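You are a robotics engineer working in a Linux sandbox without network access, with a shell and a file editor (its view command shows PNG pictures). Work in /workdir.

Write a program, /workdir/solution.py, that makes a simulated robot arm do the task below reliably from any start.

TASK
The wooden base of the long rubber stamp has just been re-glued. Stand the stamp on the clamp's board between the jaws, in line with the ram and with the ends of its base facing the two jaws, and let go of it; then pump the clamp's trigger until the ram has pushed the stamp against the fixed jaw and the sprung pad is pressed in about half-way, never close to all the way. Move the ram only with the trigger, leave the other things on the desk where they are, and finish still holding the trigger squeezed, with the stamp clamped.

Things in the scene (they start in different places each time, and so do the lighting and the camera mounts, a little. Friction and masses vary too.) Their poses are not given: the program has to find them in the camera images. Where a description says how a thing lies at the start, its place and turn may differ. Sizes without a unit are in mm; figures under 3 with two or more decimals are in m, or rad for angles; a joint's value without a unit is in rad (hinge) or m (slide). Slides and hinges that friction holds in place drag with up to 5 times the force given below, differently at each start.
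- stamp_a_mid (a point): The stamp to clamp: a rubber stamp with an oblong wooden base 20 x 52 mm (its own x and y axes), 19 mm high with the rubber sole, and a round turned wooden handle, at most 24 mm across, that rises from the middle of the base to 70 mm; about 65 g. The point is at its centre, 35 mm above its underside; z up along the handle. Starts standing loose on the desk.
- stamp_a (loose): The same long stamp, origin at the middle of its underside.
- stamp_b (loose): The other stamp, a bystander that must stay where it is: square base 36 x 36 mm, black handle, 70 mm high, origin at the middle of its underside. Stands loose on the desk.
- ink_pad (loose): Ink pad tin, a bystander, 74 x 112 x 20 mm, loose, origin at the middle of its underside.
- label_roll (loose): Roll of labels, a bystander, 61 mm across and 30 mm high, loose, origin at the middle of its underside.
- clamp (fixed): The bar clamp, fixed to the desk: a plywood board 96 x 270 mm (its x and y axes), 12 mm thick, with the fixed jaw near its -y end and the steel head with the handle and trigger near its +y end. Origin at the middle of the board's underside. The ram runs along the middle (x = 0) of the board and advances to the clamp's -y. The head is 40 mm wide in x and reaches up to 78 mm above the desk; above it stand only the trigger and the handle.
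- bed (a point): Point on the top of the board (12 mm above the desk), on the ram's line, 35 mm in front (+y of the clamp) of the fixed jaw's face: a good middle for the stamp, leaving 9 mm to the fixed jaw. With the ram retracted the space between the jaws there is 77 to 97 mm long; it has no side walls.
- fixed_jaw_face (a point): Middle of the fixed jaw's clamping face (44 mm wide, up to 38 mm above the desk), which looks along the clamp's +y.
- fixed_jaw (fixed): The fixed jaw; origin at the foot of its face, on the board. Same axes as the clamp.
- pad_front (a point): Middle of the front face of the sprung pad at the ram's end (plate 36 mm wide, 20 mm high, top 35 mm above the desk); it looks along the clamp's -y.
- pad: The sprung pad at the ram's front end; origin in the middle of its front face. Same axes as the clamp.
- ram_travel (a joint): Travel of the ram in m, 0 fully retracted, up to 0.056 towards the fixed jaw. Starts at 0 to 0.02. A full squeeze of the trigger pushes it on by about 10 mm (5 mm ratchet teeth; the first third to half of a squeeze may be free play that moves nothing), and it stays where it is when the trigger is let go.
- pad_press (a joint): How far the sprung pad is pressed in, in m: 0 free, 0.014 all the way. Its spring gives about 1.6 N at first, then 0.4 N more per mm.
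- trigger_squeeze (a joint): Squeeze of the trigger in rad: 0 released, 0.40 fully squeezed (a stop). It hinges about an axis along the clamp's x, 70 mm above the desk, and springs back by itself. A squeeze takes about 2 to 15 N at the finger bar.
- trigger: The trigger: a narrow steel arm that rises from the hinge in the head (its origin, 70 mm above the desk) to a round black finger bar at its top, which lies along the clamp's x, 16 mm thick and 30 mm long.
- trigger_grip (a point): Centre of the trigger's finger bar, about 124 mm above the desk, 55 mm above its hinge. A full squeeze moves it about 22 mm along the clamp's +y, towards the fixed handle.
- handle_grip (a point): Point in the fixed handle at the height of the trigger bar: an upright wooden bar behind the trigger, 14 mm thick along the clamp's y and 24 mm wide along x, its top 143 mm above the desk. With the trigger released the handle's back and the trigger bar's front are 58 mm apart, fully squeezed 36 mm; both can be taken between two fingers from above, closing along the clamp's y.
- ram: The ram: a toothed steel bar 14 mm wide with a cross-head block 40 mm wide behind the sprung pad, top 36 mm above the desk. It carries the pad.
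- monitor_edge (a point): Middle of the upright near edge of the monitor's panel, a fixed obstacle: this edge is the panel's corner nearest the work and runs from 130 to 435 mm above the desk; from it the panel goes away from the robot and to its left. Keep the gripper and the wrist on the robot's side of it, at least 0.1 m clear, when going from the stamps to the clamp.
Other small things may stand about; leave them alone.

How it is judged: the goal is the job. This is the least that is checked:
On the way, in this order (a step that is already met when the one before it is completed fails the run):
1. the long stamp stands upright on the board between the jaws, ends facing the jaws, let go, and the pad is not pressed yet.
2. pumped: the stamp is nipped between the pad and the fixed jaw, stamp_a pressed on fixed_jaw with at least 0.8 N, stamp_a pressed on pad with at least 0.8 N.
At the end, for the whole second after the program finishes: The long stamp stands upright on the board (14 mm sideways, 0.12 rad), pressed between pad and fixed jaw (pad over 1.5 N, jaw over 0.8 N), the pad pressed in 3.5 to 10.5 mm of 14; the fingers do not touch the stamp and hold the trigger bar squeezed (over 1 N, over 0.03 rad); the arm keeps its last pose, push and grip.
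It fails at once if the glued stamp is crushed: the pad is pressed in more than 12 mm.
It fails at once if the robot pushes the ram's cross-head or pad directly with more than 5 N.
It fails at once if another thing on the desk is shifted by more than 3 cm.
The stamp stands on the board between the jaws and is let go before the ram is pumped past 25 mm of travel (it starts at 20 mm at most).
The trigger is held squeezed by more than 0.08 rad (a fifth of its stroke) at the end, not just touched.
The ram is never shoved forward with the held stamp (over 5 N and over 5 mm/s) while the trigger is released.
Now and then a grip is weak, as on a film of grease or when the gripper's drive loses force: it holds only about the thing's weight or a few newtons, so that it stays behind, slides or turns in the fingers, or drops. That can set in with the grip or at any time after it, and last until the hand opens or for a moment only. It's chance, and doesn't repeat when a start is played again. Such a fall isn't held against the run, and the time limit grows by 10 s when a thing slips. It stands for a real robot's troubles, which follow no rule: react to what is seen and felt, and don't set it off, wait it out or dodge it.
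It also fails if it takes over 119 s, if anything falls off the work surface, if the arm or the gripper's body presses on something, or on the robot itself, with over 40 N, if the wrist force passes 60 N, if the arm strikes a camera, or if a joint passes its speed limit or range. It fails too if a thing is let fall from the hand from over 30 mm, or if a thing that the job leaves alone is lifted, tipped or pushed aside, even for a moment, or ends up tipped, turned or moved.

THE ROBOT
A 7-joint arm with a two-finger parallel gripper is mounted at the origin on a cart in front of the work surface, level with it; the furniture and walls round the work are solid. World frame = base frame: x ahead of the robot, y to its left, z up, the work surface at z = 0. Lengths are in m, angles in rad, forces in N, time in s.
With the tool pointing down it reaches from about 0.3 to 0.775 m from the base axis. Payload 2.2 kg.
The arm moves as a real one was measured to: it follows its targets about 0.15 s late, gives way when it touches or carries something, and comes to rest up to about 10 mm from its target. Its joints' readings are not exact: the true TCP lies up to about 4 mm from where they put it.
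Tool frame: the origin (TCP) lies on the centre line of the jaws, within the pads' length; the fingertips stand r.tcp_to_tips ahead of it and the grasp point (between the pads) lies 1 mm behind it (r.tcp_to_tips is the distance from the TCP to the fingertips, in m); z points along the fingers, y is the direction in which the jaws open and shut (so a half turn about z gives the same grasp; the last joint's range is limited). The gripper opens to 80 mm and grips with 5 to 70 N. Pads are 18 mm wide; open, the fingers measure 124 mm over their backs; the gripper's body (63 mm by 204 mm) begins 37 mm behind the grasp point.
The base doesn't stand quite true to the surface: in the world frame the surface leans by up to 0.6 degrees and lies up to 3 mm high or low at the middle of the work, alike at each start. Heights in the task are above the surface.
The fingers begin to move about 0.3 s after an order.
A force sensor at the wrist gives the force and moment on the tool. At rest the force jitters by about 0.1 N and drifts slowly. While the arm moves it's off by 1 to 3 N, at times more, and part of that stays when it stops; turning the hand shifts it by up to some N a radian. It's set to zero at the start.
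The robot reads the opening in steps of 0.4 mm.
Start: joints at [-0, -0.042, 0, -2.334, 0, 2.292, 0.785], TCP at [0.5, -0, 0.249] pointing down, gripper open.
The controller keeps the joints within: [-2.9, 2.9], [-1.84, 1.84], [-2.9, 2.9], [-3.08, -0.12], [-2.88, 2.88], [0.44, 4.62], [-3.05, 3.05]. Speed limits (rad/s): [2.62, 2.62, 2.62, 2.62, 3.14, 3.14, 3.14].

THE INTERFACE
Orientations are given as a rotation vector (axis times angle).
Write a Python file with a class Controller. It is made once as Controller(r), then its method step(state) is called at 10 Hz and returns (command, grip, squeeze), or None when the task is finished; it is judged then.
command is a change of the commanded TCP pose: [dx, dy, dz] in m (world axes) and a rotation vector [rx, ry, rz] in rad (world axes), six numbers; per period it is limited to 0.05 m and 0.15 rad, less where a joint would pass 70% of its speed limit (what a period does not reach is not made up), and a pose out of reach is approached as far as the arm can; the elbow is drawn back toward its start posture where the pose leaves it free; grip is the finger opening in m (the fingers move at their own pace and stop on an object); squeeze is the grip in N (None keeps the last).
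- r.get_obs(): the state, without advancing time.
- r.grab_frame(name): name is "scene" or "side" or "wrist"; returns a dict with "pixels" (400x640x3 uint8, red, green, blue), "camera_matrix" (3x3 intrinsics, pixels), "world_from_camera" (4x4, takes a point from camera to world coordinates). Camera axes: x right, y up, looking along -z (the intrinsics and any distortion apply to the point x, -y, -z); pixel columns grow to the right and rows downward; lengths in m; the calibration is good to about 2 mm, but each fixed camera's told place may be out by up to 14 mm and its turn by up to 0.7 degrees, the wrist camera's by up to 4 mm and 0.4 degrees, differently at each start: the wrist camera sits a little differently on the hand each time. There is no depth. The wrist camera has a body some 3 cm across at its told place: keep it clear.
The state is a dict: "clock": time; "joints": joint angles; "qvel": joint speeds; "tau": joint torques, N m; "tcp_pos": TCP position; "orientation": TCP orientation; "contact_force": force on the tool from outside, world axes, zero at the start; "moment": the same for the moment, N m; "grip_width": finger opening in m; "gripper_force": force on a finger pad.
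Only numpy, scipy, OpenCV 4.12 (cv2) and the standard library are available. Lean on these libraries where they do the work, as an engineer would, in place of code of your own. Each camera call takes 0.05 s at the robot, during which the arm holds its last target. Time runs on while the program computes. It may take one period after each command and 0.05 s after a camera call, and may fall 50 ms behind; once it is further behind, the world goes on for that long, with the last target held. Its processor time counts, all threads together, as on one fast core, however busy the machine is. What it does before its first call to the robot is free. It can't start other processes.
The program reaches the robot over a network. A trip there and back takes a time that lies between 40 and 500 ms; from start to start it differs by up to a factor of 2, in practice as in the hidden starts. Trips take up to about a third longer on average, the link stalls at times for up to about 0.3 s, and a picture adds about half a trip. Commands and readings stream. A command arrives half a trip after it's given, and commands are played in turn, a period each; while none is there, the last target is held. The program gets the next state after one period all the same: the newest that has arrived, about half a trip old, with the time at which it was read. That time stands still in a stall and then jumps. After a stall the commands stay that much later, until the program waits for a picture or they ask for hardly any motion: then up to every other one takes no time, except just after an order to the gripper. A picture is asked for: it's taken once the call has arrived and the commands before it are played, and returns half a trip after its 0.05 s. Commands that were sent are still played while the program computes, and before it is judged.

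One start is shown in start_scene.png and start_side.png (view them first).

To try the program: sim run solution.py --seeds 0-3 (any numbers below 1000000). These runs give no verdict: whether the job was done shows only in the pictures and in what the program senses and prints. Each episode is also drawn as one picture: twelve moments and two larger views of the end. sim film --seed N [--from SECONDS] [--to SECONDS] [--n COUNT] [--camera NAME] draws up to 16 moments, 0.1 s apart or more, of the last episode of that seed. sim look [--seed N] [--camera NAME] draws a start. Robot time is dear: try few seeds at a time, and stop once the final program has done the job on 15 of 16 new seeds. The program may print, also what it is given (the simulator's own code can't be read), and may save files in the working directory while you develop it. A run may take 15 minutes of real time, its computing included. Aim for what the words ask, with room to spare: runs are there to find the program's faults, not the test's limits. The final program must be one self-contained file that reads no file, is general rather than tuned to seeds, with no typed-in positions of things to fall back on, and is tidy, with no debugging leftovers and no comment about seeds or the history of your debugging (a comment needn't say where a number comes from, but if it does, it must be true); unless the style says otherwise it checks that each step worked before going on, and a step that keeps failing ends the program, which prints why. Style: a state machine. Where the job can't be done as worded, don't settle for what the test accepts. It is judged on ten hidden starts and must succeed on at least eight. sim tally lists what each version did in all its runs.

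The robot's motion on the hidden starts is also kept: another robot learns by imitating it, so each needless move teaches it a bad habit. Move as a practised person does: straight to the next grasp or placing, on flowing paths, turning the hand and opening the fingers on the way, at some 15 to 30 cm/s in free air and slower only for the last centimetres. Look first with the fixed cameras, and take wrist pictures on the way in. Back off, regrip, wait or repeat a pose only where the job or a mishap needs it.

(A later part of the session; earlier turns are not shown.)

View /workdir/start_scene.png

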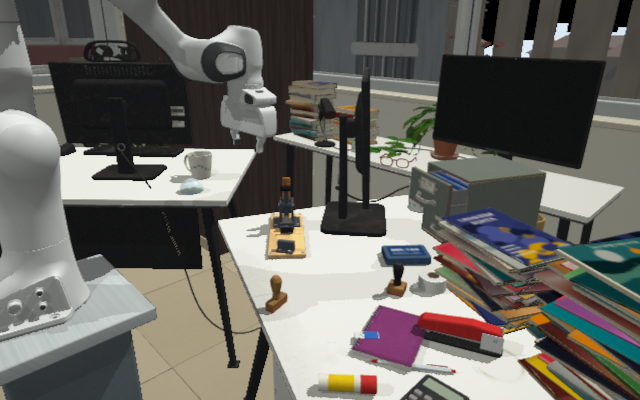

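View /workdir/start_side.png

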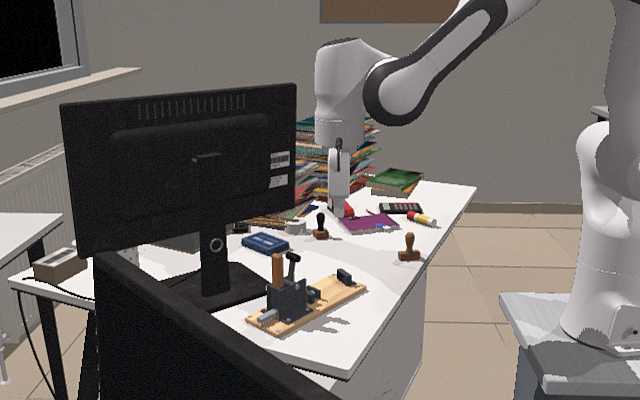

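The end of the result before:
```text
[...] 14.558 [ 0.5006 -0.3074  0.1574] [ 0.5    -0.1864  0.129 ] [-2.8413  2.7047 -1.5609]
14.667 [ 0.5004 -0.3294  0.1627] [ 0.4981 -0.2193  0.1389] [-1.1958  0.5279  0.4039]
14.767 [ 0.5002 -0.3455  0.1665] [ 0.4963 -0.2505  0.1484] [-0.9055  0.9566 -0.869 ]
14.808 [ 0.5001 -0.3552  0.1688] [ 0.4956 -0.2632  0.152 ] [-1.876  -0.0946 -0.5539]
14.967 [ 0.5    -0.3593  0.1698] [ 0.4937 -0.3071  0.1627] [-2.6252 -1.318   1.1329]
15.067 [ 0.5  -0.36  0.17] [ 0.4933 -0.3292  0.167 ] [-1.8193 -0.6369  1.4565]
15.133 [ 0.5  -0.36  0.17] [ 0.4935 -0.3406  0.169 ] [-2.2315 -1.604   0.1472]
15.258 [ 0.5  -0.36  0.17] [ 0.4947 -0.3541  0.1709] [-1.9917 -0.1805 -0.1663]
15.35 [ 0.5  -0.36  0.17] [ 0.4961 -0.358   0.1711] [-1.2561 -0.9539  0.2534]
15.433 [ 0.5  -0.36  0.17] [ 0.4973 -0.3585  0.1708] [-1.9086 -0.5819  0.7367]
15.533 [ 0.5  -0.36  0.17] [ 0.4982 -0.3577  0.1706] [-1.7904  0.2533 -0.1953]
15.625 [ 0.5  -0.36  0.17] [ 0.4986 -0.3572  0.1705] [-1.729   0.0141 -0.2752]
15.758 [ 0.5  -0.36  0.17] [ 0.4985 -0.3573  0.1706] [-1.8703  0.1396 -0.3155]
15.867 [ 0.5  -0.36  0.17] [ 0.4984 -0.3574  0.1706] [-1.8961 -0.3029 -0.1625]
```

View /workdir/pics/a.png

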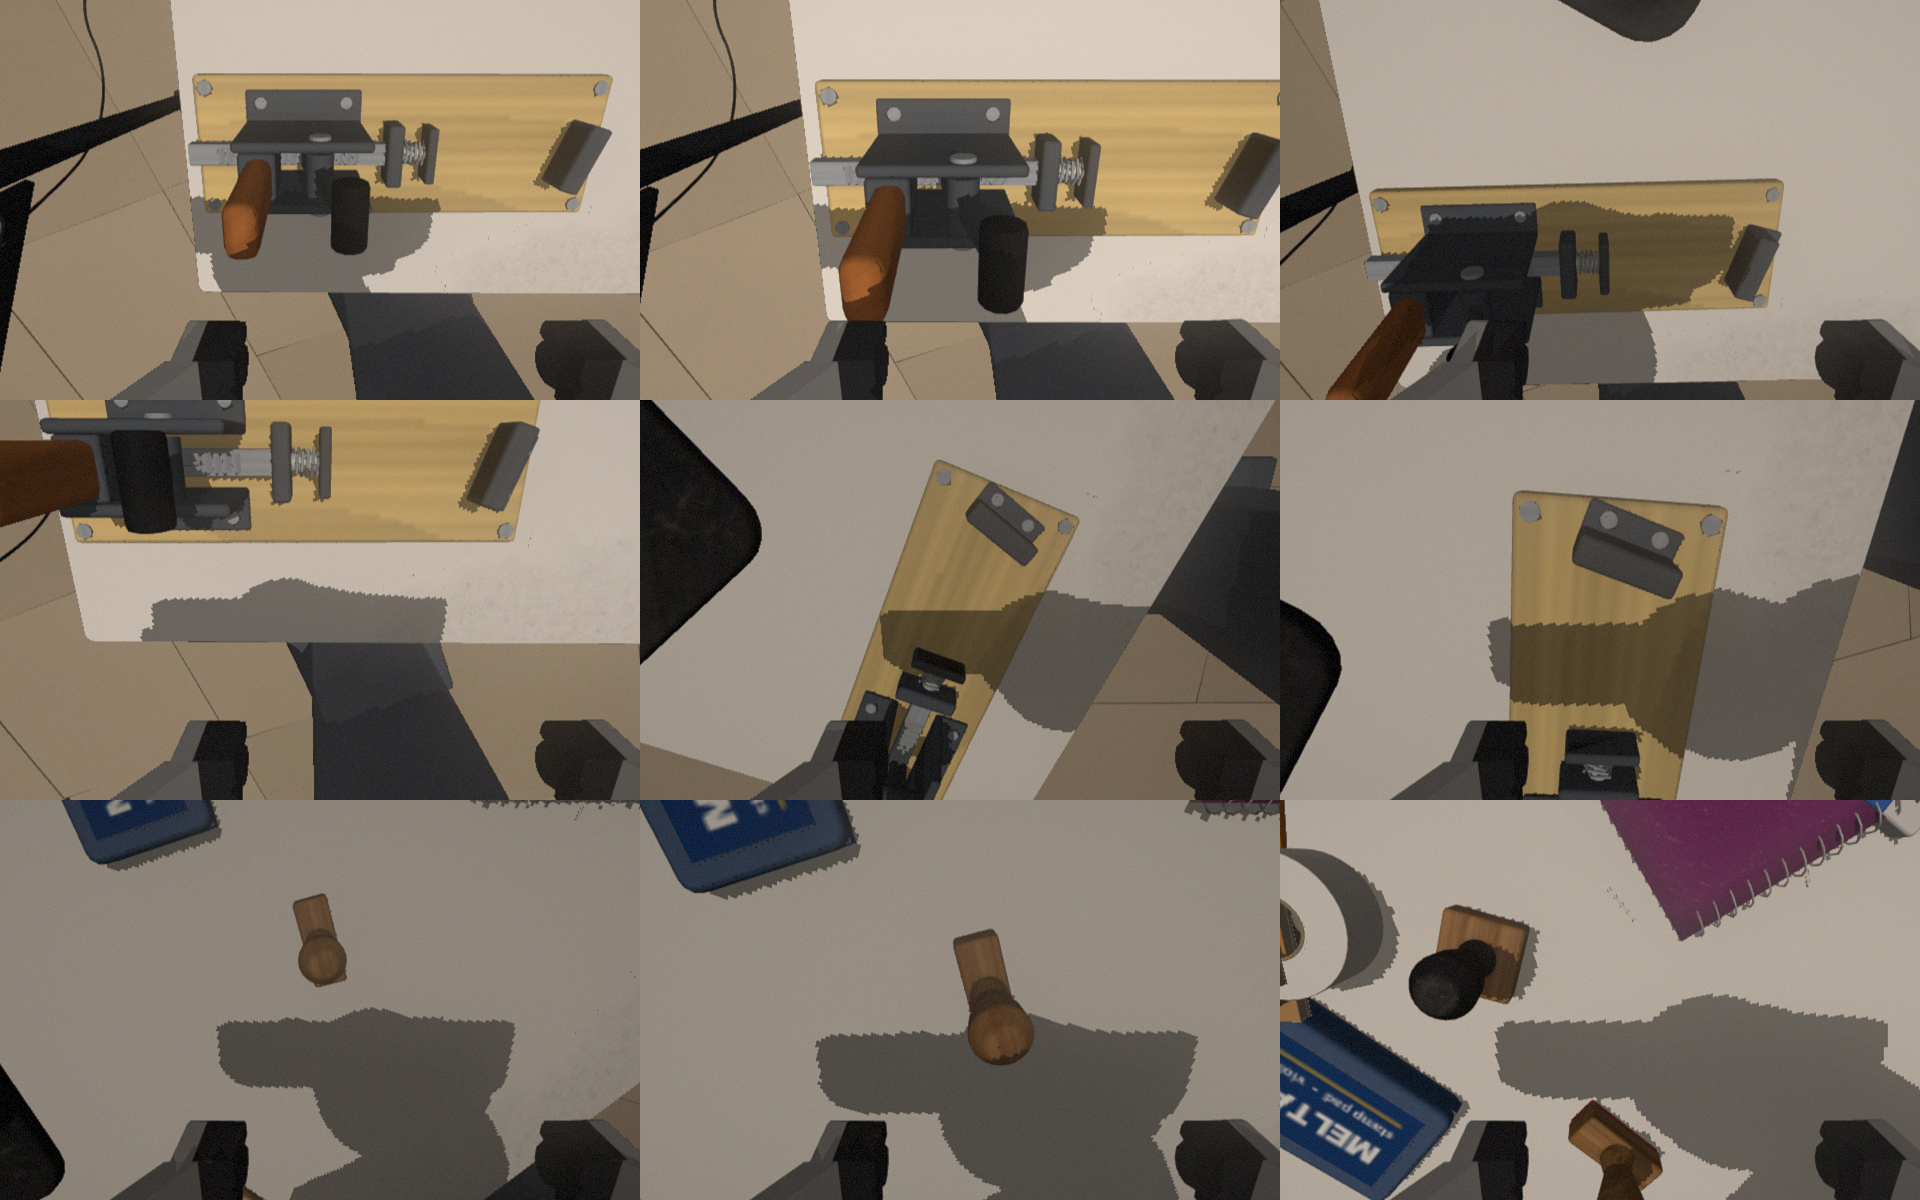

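```bash
cd /workdir; cat > dev/u.py <<'E'
import pickle,cv2,numpy as np
np.set_printoptions(precision=4,suppress=True,linewidth=170)
def proj(f,P):
    T=np.linalg.inv(f['world_from_camera']); p=np.asarray(P)@T[:3,:3].T+T[:3,3]; p=p*[1,-1,-1]
    q=p@f['camera_matrix'].T; return q[...,:2]/q[...,2:]
def ray(f,uv):
    d=np.linalg.inv(f['camera_matrix'])@[uv[0],uv[1],1]*[1,-1,-1]; T=f['world_from_camera']; d=T[:3,:3]@d
    return T[:3,3],d/np.linalg.norm(d)
def onz(f,uv,z):
    o,d=ray(f,uv); return o+d*(z-o[2])/d[2]
def zoom(f,x0,y0,x1,y1,k,gam=.6):
    im=cv2.resize(f['pixels'][y0:y1,x0:x1,::-1],None,fx=k,fy=k,interpolation=cv2.INTER_CUBIC)
    return (255*(im/255.)**gam).astype('u1')
E
python3 - <<'E'
import sys; sys.path.insert(0,'dev')
from u import *
log,fr=pickle.load(open('data/ex1.pkl','rb'))
F=[f for f,o in fr]
cv2.imwrite('pics/a.png',np.vstack([zoom(F[1],160,60,640,330,3),zoom(F[3],20,0,500+0,170,3)]))
cv2.imwrite('pics/b.png',np.vstack([np.hstack([zoom(F[5],220,80,460,400,3),zoom(F[4],180,50,450,370,3)]),np.hstack([zoom(F[7],280,110,450,290,3),zoom(F[8],110,90,280,270,3),zoom(F[8],250,220,420,400,3)])]))
E
```

View /workdir/pics/a.png

View /workdir/pics/b.png

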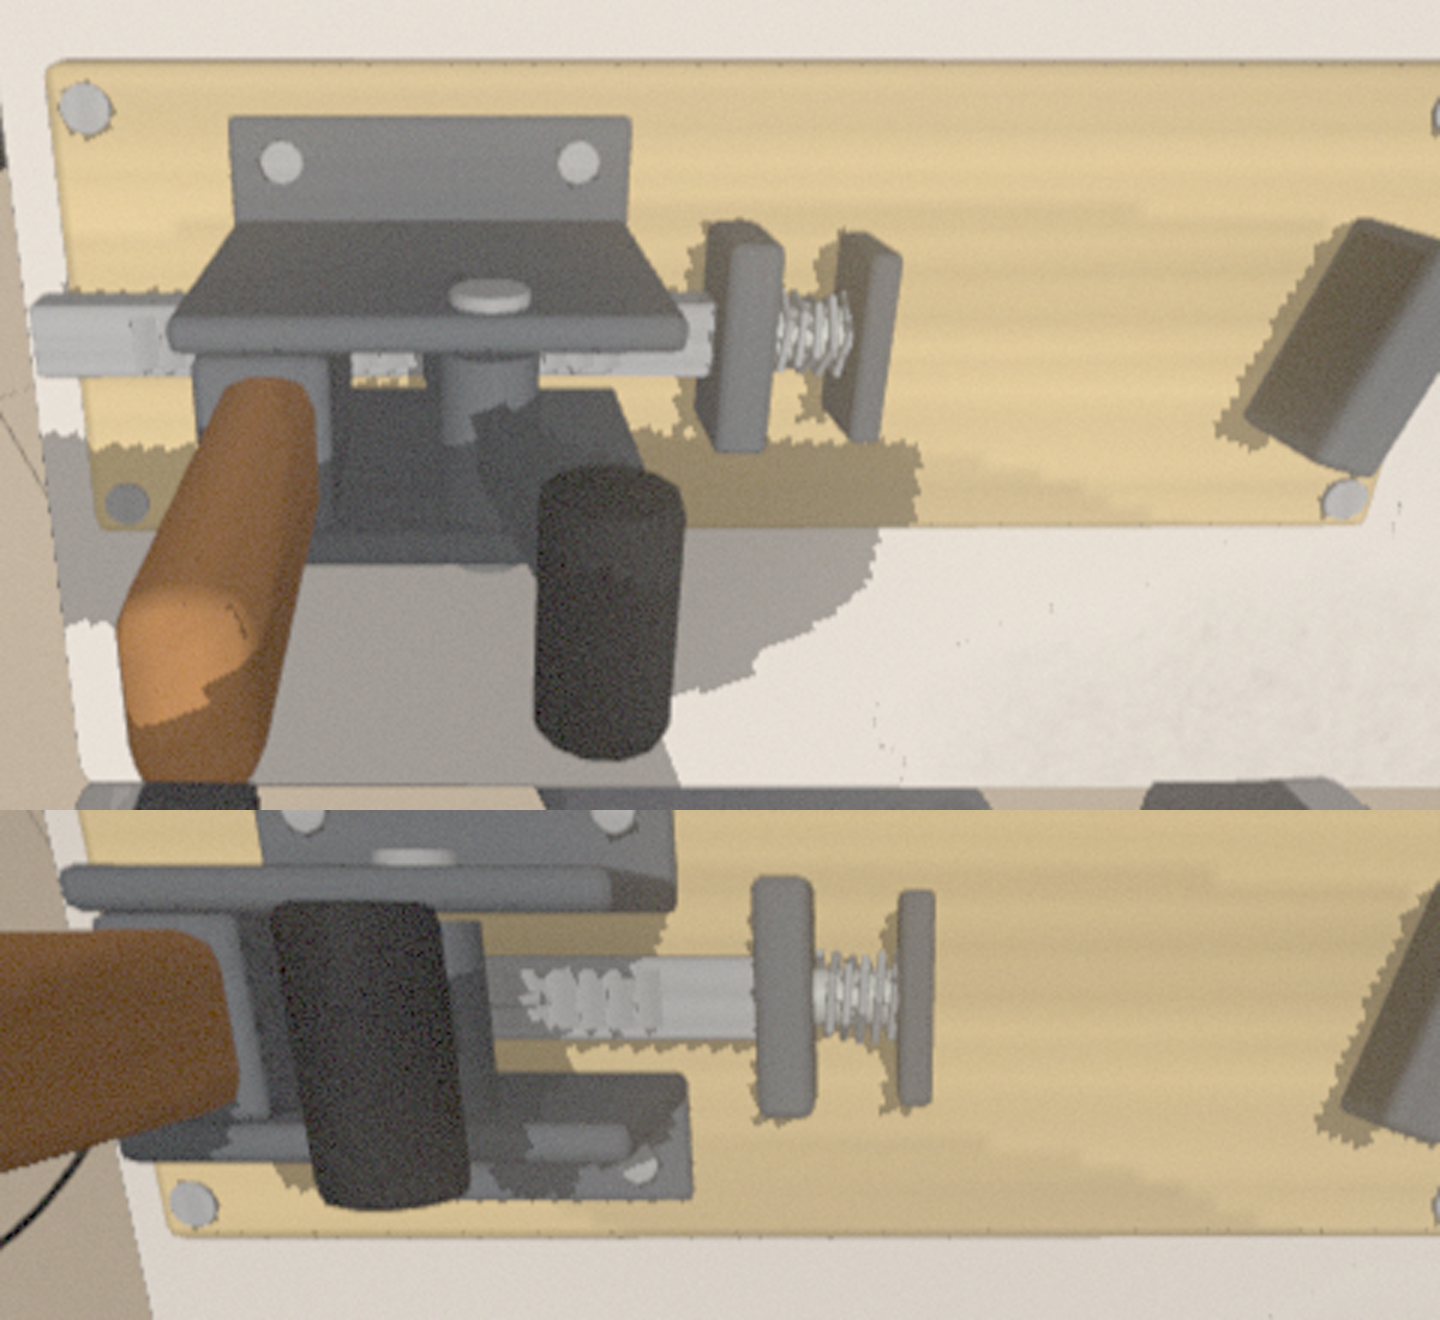

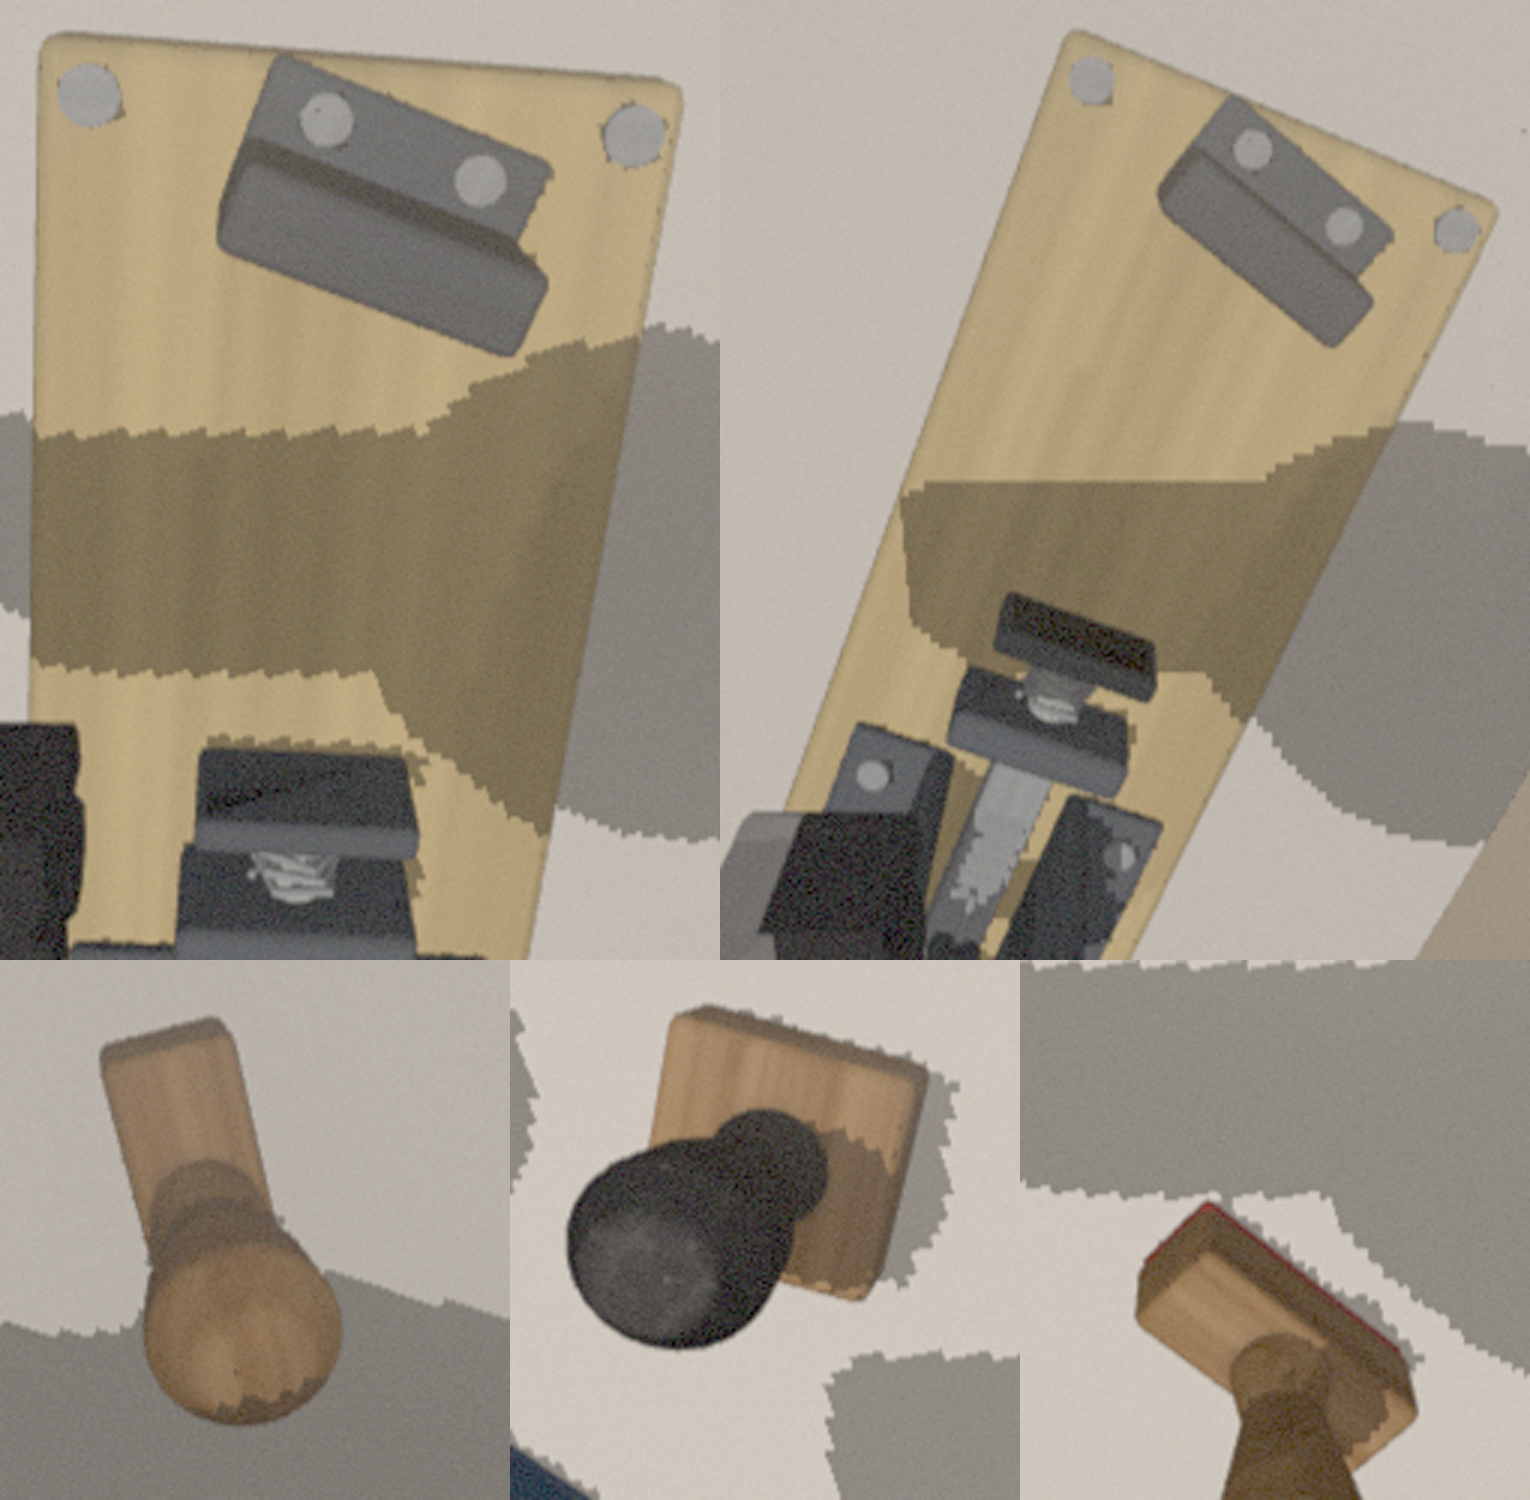

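```bash
cd /workdir; cat > dev/tri.py <<'E'
import sys; sys.path.insert(0,'dev')
from u import *
log,fr=pickle.load(open('data/ex1.pkl','rb'))
F=[f for f,o in fr]
def tri(*obs):
    A=0;b=0
    for f,uv in obs:
        o,d=ray(f,uv); M=np.eye(3)-np.outer(d,d); A=A+M; b=b+M@o
    return np.linalg.solve(A,b)
z1=lambda X,Y:(160+X/3-.33,60+Y/3-.33); z3=lambda X,Y:(20+X/3-.33,(Y-810)/3-.33)
z5=lambda X,Y:(220+X/3-.33,80+Y/3-.33); z4=lambda X,Y:(180+(X-720)/3-.33,50+Y/3-.33)
print('screw A',onz(F[1],z1(85,108),.013),onz(F[0],(205,88),.013))
print('screw B',onz(F[1],z1(127,503),.013),onz(F[3],z3(194,1204),.013),tri((F[1],z1(127,503)),(F[3],z3(194,1204))))
print('screw C',onz(F[1],z1(1345,499),.013),onz(F[5],z5(635,135),.013),onz(F[4],z4(1456,230),.013),onz(F[3],(505,131),.013),tri((F[1],z1(1345,499)),(F[5],z5(635,135)),(F[3],(505,131))))
print('screw D',onz(F[0],(601,88),.013),onz(F[5],z5(90,95),.013),onz(F[4],z4(1091,80),.013))
for s in range(12):
    d=pickle.load(open(f'data/s{s}.pkl','rb'))
    g=d['side']['pixels'].astype(int).sum(2)[110:125].mean(0); e=240+np.argmax(np.diff(g)[240:318])
    g=d['scene']['pixels'].astype(int).sum(2)[100:125].mean(0); e2=350+np.argmax(np.diff(g)[350:390])
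    print(s,e,e2,tri((d['side'],(e,117)),(d['scene'],(e2-3,112))))
def feat(px):
    l=np.log(cv2.GaussianBlur(px.astype('f4'),(0,0),.7)+8)
    return np.hstack([np.clip((l[...,0]-l[...,2])*180+40,0,255),np.clip((l[...,0]-l[...,1])*350+40,0,255),np.clip((l[...,1]-l[...,2])*300+40,0,255)]).astype('u1')
t=[feat(F[i]['pixels'][40:330]) for i in (1,8)]
for s in(2,10): t.append(feat(pickle.load(open(f'data/s{s}.pkl','rb'))['wrist']['pixels'][:250]))
for s,c in((2,'scene'),(10,'side')): t.append(feat(cv2.resize(pickle.load(open(f'data/s{s}.pkl','rb'))[c]['pixels'][190:350,180:500],None,fx=2,fy=2)))
cv2.imwrite('pics/a.png',np.vstack(t))
E
python3 dev/tri.py
```

View /workdir/pics/a.png

```text
screw A [0.6206 0.0698 0.013 ] [0.6199 0.0692 0.013 ]
screw B [0.5451 0.0993 0.013 ] [0.5457 0.1003 0.013 ] [0.5458 0.0984 0.0157]
screw C [ 0.452  -0.1401  0.013 ] [ 0.4556 -0.1407  0.013 ] [ 0.4556 -0.1398  0.013 ] [ 0.4521 -0.1387  0.013 ] [ 0.4534 -0.1396  0.0132]
screw D [ 0.527  -0.1692  0.013 ] [ 0.5311 -0.17    0.013 ] [ 0.5307 -0.1691  0.013 ]
0 283 366 [ 0.6086 -0.3128  0.3509]
1 297 365 [ 0.5725 -0.3316  0.354 ]
2 290 364 [ 0.6154 -0.2882  0.3513]
3 291 375 [ 0.605  -0.2898  0.3593]
4 294 363 [ 0.6068 -0.2946  0.3552]
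5 283 362 [ 0.6079 -0.2864  0.3592]
6 286 364 [ 0.6028 -0.2861  0.363 ]
7 286 356 [ 0.6128 -0.2905  0.3649]
8 294 360 [ 0.6011 -0.3034  0.3676]
9 310 364 [ 0.5871 -0.2941  0.3492]
10 286 364 [ 0.6107 -0.294   0.357 ]
11 287 374 [ 0.6211 -0.2813  0.3611]
```

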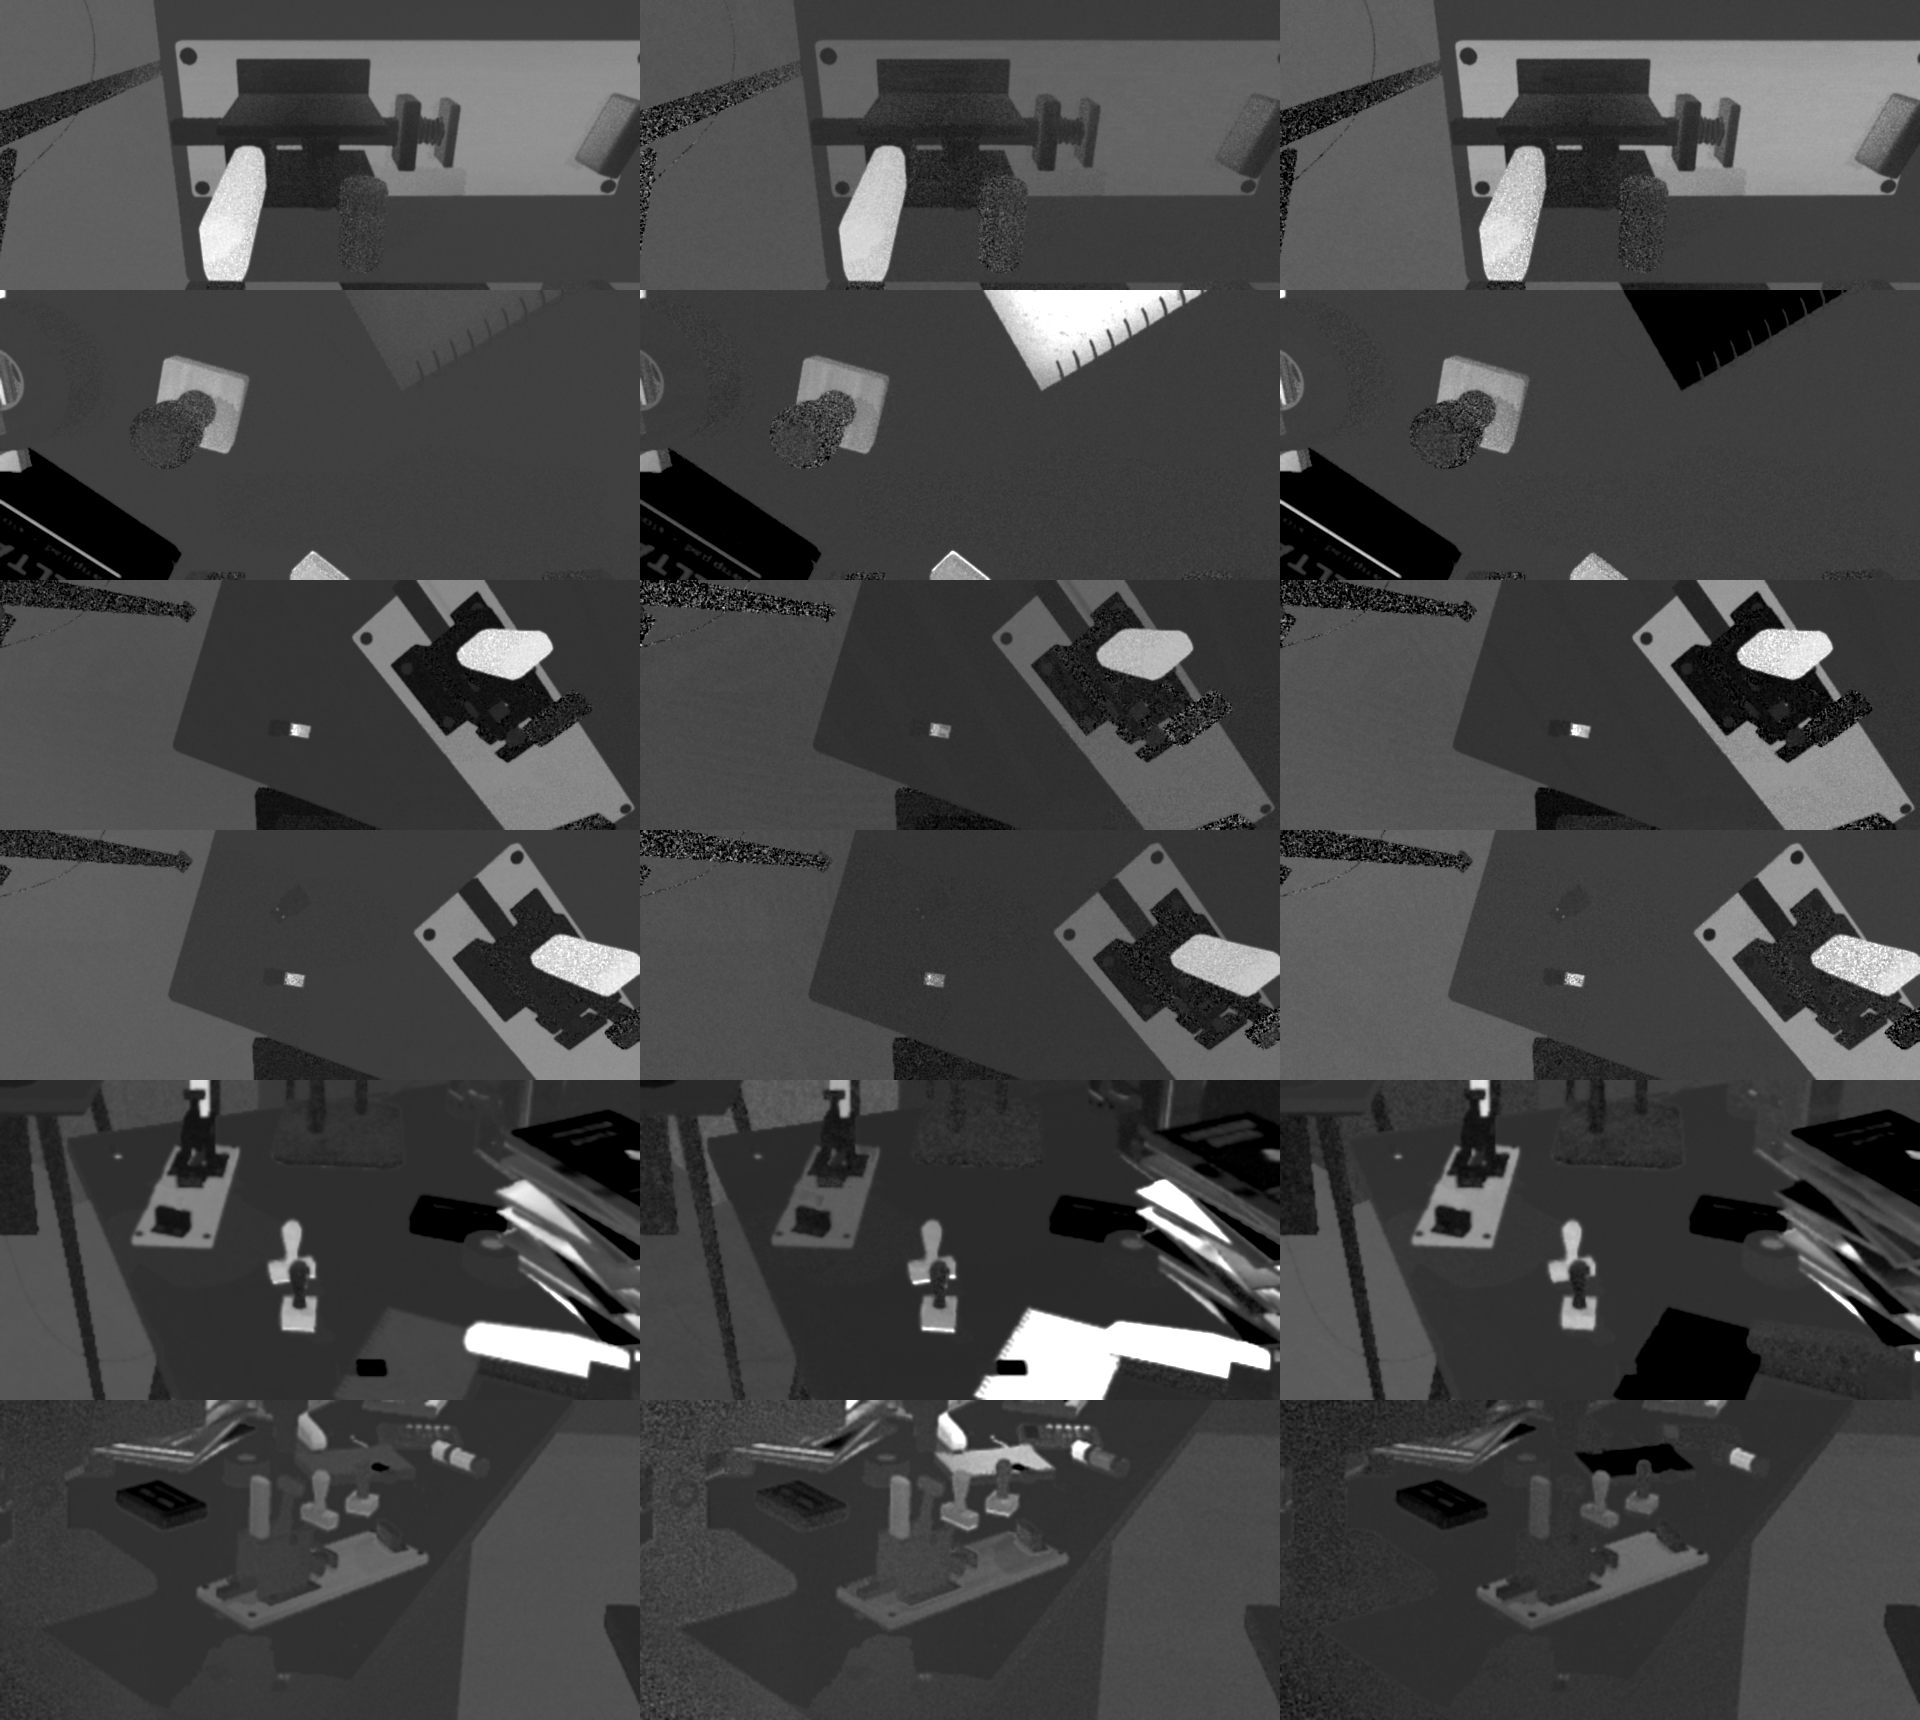

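```bash
cd /workdir; cat >> dev/tri.py <<'E'
a=np.radians(-21.2); Rm=np.array([[np.cos(a),-np.sin(a),0],[np.sin(a),np.cos(a),0],[0,0,1]]); c=np.array([.5355,-.0348,0])
L=lambda p: np.round((p-c)@Rm*1000,1)
print('--')
for n,uv,z in [('screwA',(85,108),13),('screwC',(1345,499),13),('flange b',(230,117),16),('flange f',(631,117),16),('wall foot b',(236,222),16),('wall top b',(168,330),78),('wall top f',(688,330),78),('hinge',(490,295),70),
  ('tail',(33,308),30),('tail',(38,376),30),('xh b',(732,245),36),('xh f',(782,247),36),('xh b2',(716,452),36),('xh f2',(765,452),36),('pad b',(873,253),35),('pad f',(902,258),35),('padb2',(850,440),35),('xh bot',(708,224),14),('pad bot',(840,232),15),('trig+',(610,490),124),('trig-',(602,740),124),('handle top',(195,690),143),('handle foot',(265,400),80)]:
    print(n,L(onz(F[1],z1(*uv),z/1000)))
print('hinge',L(tri((F[1],z1(490,295)),(F[3],z3(414,855)),(F[2],(192,272)))))
for n,uv,z in [('jaw ff',(219,245),38),('jaw ff',(515,357),38),('jaw tb',(548,285),38),('jaw fl',(280,54),16),('jaw fl',(553,162),16),('screwC',(635,135),13)]: print(n,L(onz(F[5],z5(*uv),z/1000)))
for n,uv,z in [('xh',(755,876),36),('xh',(812,878),36),('xh',(760,1116),36),('pad',(902,890),35),('pad',(935,890),35),('pad',(932,1105),35),('ram',(700,957),30),('ram',(700,1038),30),('screwB',(194,1204),13)]: print(n,L(onz(F[3],z3(*uv),z/1000)))
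d=pickle.load(open('data/s5.pkl','rb'));d2=pickle.load(open('data/s3.pkl','rb'));d4=pickle.load(open('data/s4.pkl','rb'))
cv2.imwrite('pics/a.png',np.vstack([np.hstack([zoom(d['scene'],355,265,395,320,10),zoom(d4['side'],220,240,345,295,10)]),np.hstack([zoom(d2['side'],325,205,365,260,10),zoom(d4['side'],220,280,345,335,10)])]))
E
python3 dev/tri.py | sed -n '/--/,$p'
```

View /workdir/pics/a.png

```text
--
screwA [ 41.5 128.3  13. ]
screwC [ -39.8 -128.4   13. ]
flange b [ 40.2 100.9  16. ]
flange f [40.1 27.  16. ]
wall foot b [ 20.7 101.1  16. ]
wall top b [ 18.6 100.9  78. ]
wall top f [18.3 26.3 78. ]
hinge [21.4 54.6 70. ]
tail [  7.9 136.8  30. ]
tail [ -5.3 137.5  30. ]
xh b [20.7 11.1 36. ]
xh f [20.4  2.3 36. ]
xh b2 [-18.6  10.9  36. ]
xh f2 [-18.7   1.8  36. ]
pad b [ 19.  -14.2  35. ]
pad f [ 18.1 -19.5  35. ]
padb2 [-16.7 -14.2  35. ]
xh bot [19.6 10.8 14. ]
pad bot [ 18.2 -14.4  15. ]
trig+ [ 14.4  43.1 124. ]
trig- [-18.3  42.6 124. ]
handle top [  1.7  85.8 143. ]
handle foot [ 8.6 87.3 80. ]
hinge [22.4 54.6 74.5]
jaw ff [  24.4 -112.9   38. ]
jaw ff [ -16.8 -100.    38. ]
jaw tb [ -19.8 -110.4   38. ]
jaw fl [  17.6 -135.8   16. ]
jaw fl [ -23.7 -123.2   16. ]
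screwC [ -36.2 -127.6   13. ]
xh [20.9 11.7 36. ]
xh [20.6  2.1 36. ]
xh [-18.7  12.3  36. ]
pad [ 18.7 -13.   35. ]
pad [ 18.7 -18.6  35. ]
pad [-17.  -18.6  35. ]
ram [ 8.  22.4 30. ]
ram [-5.7 23.1 30. ]
screwB [-39.4 129.6  13. ]
```

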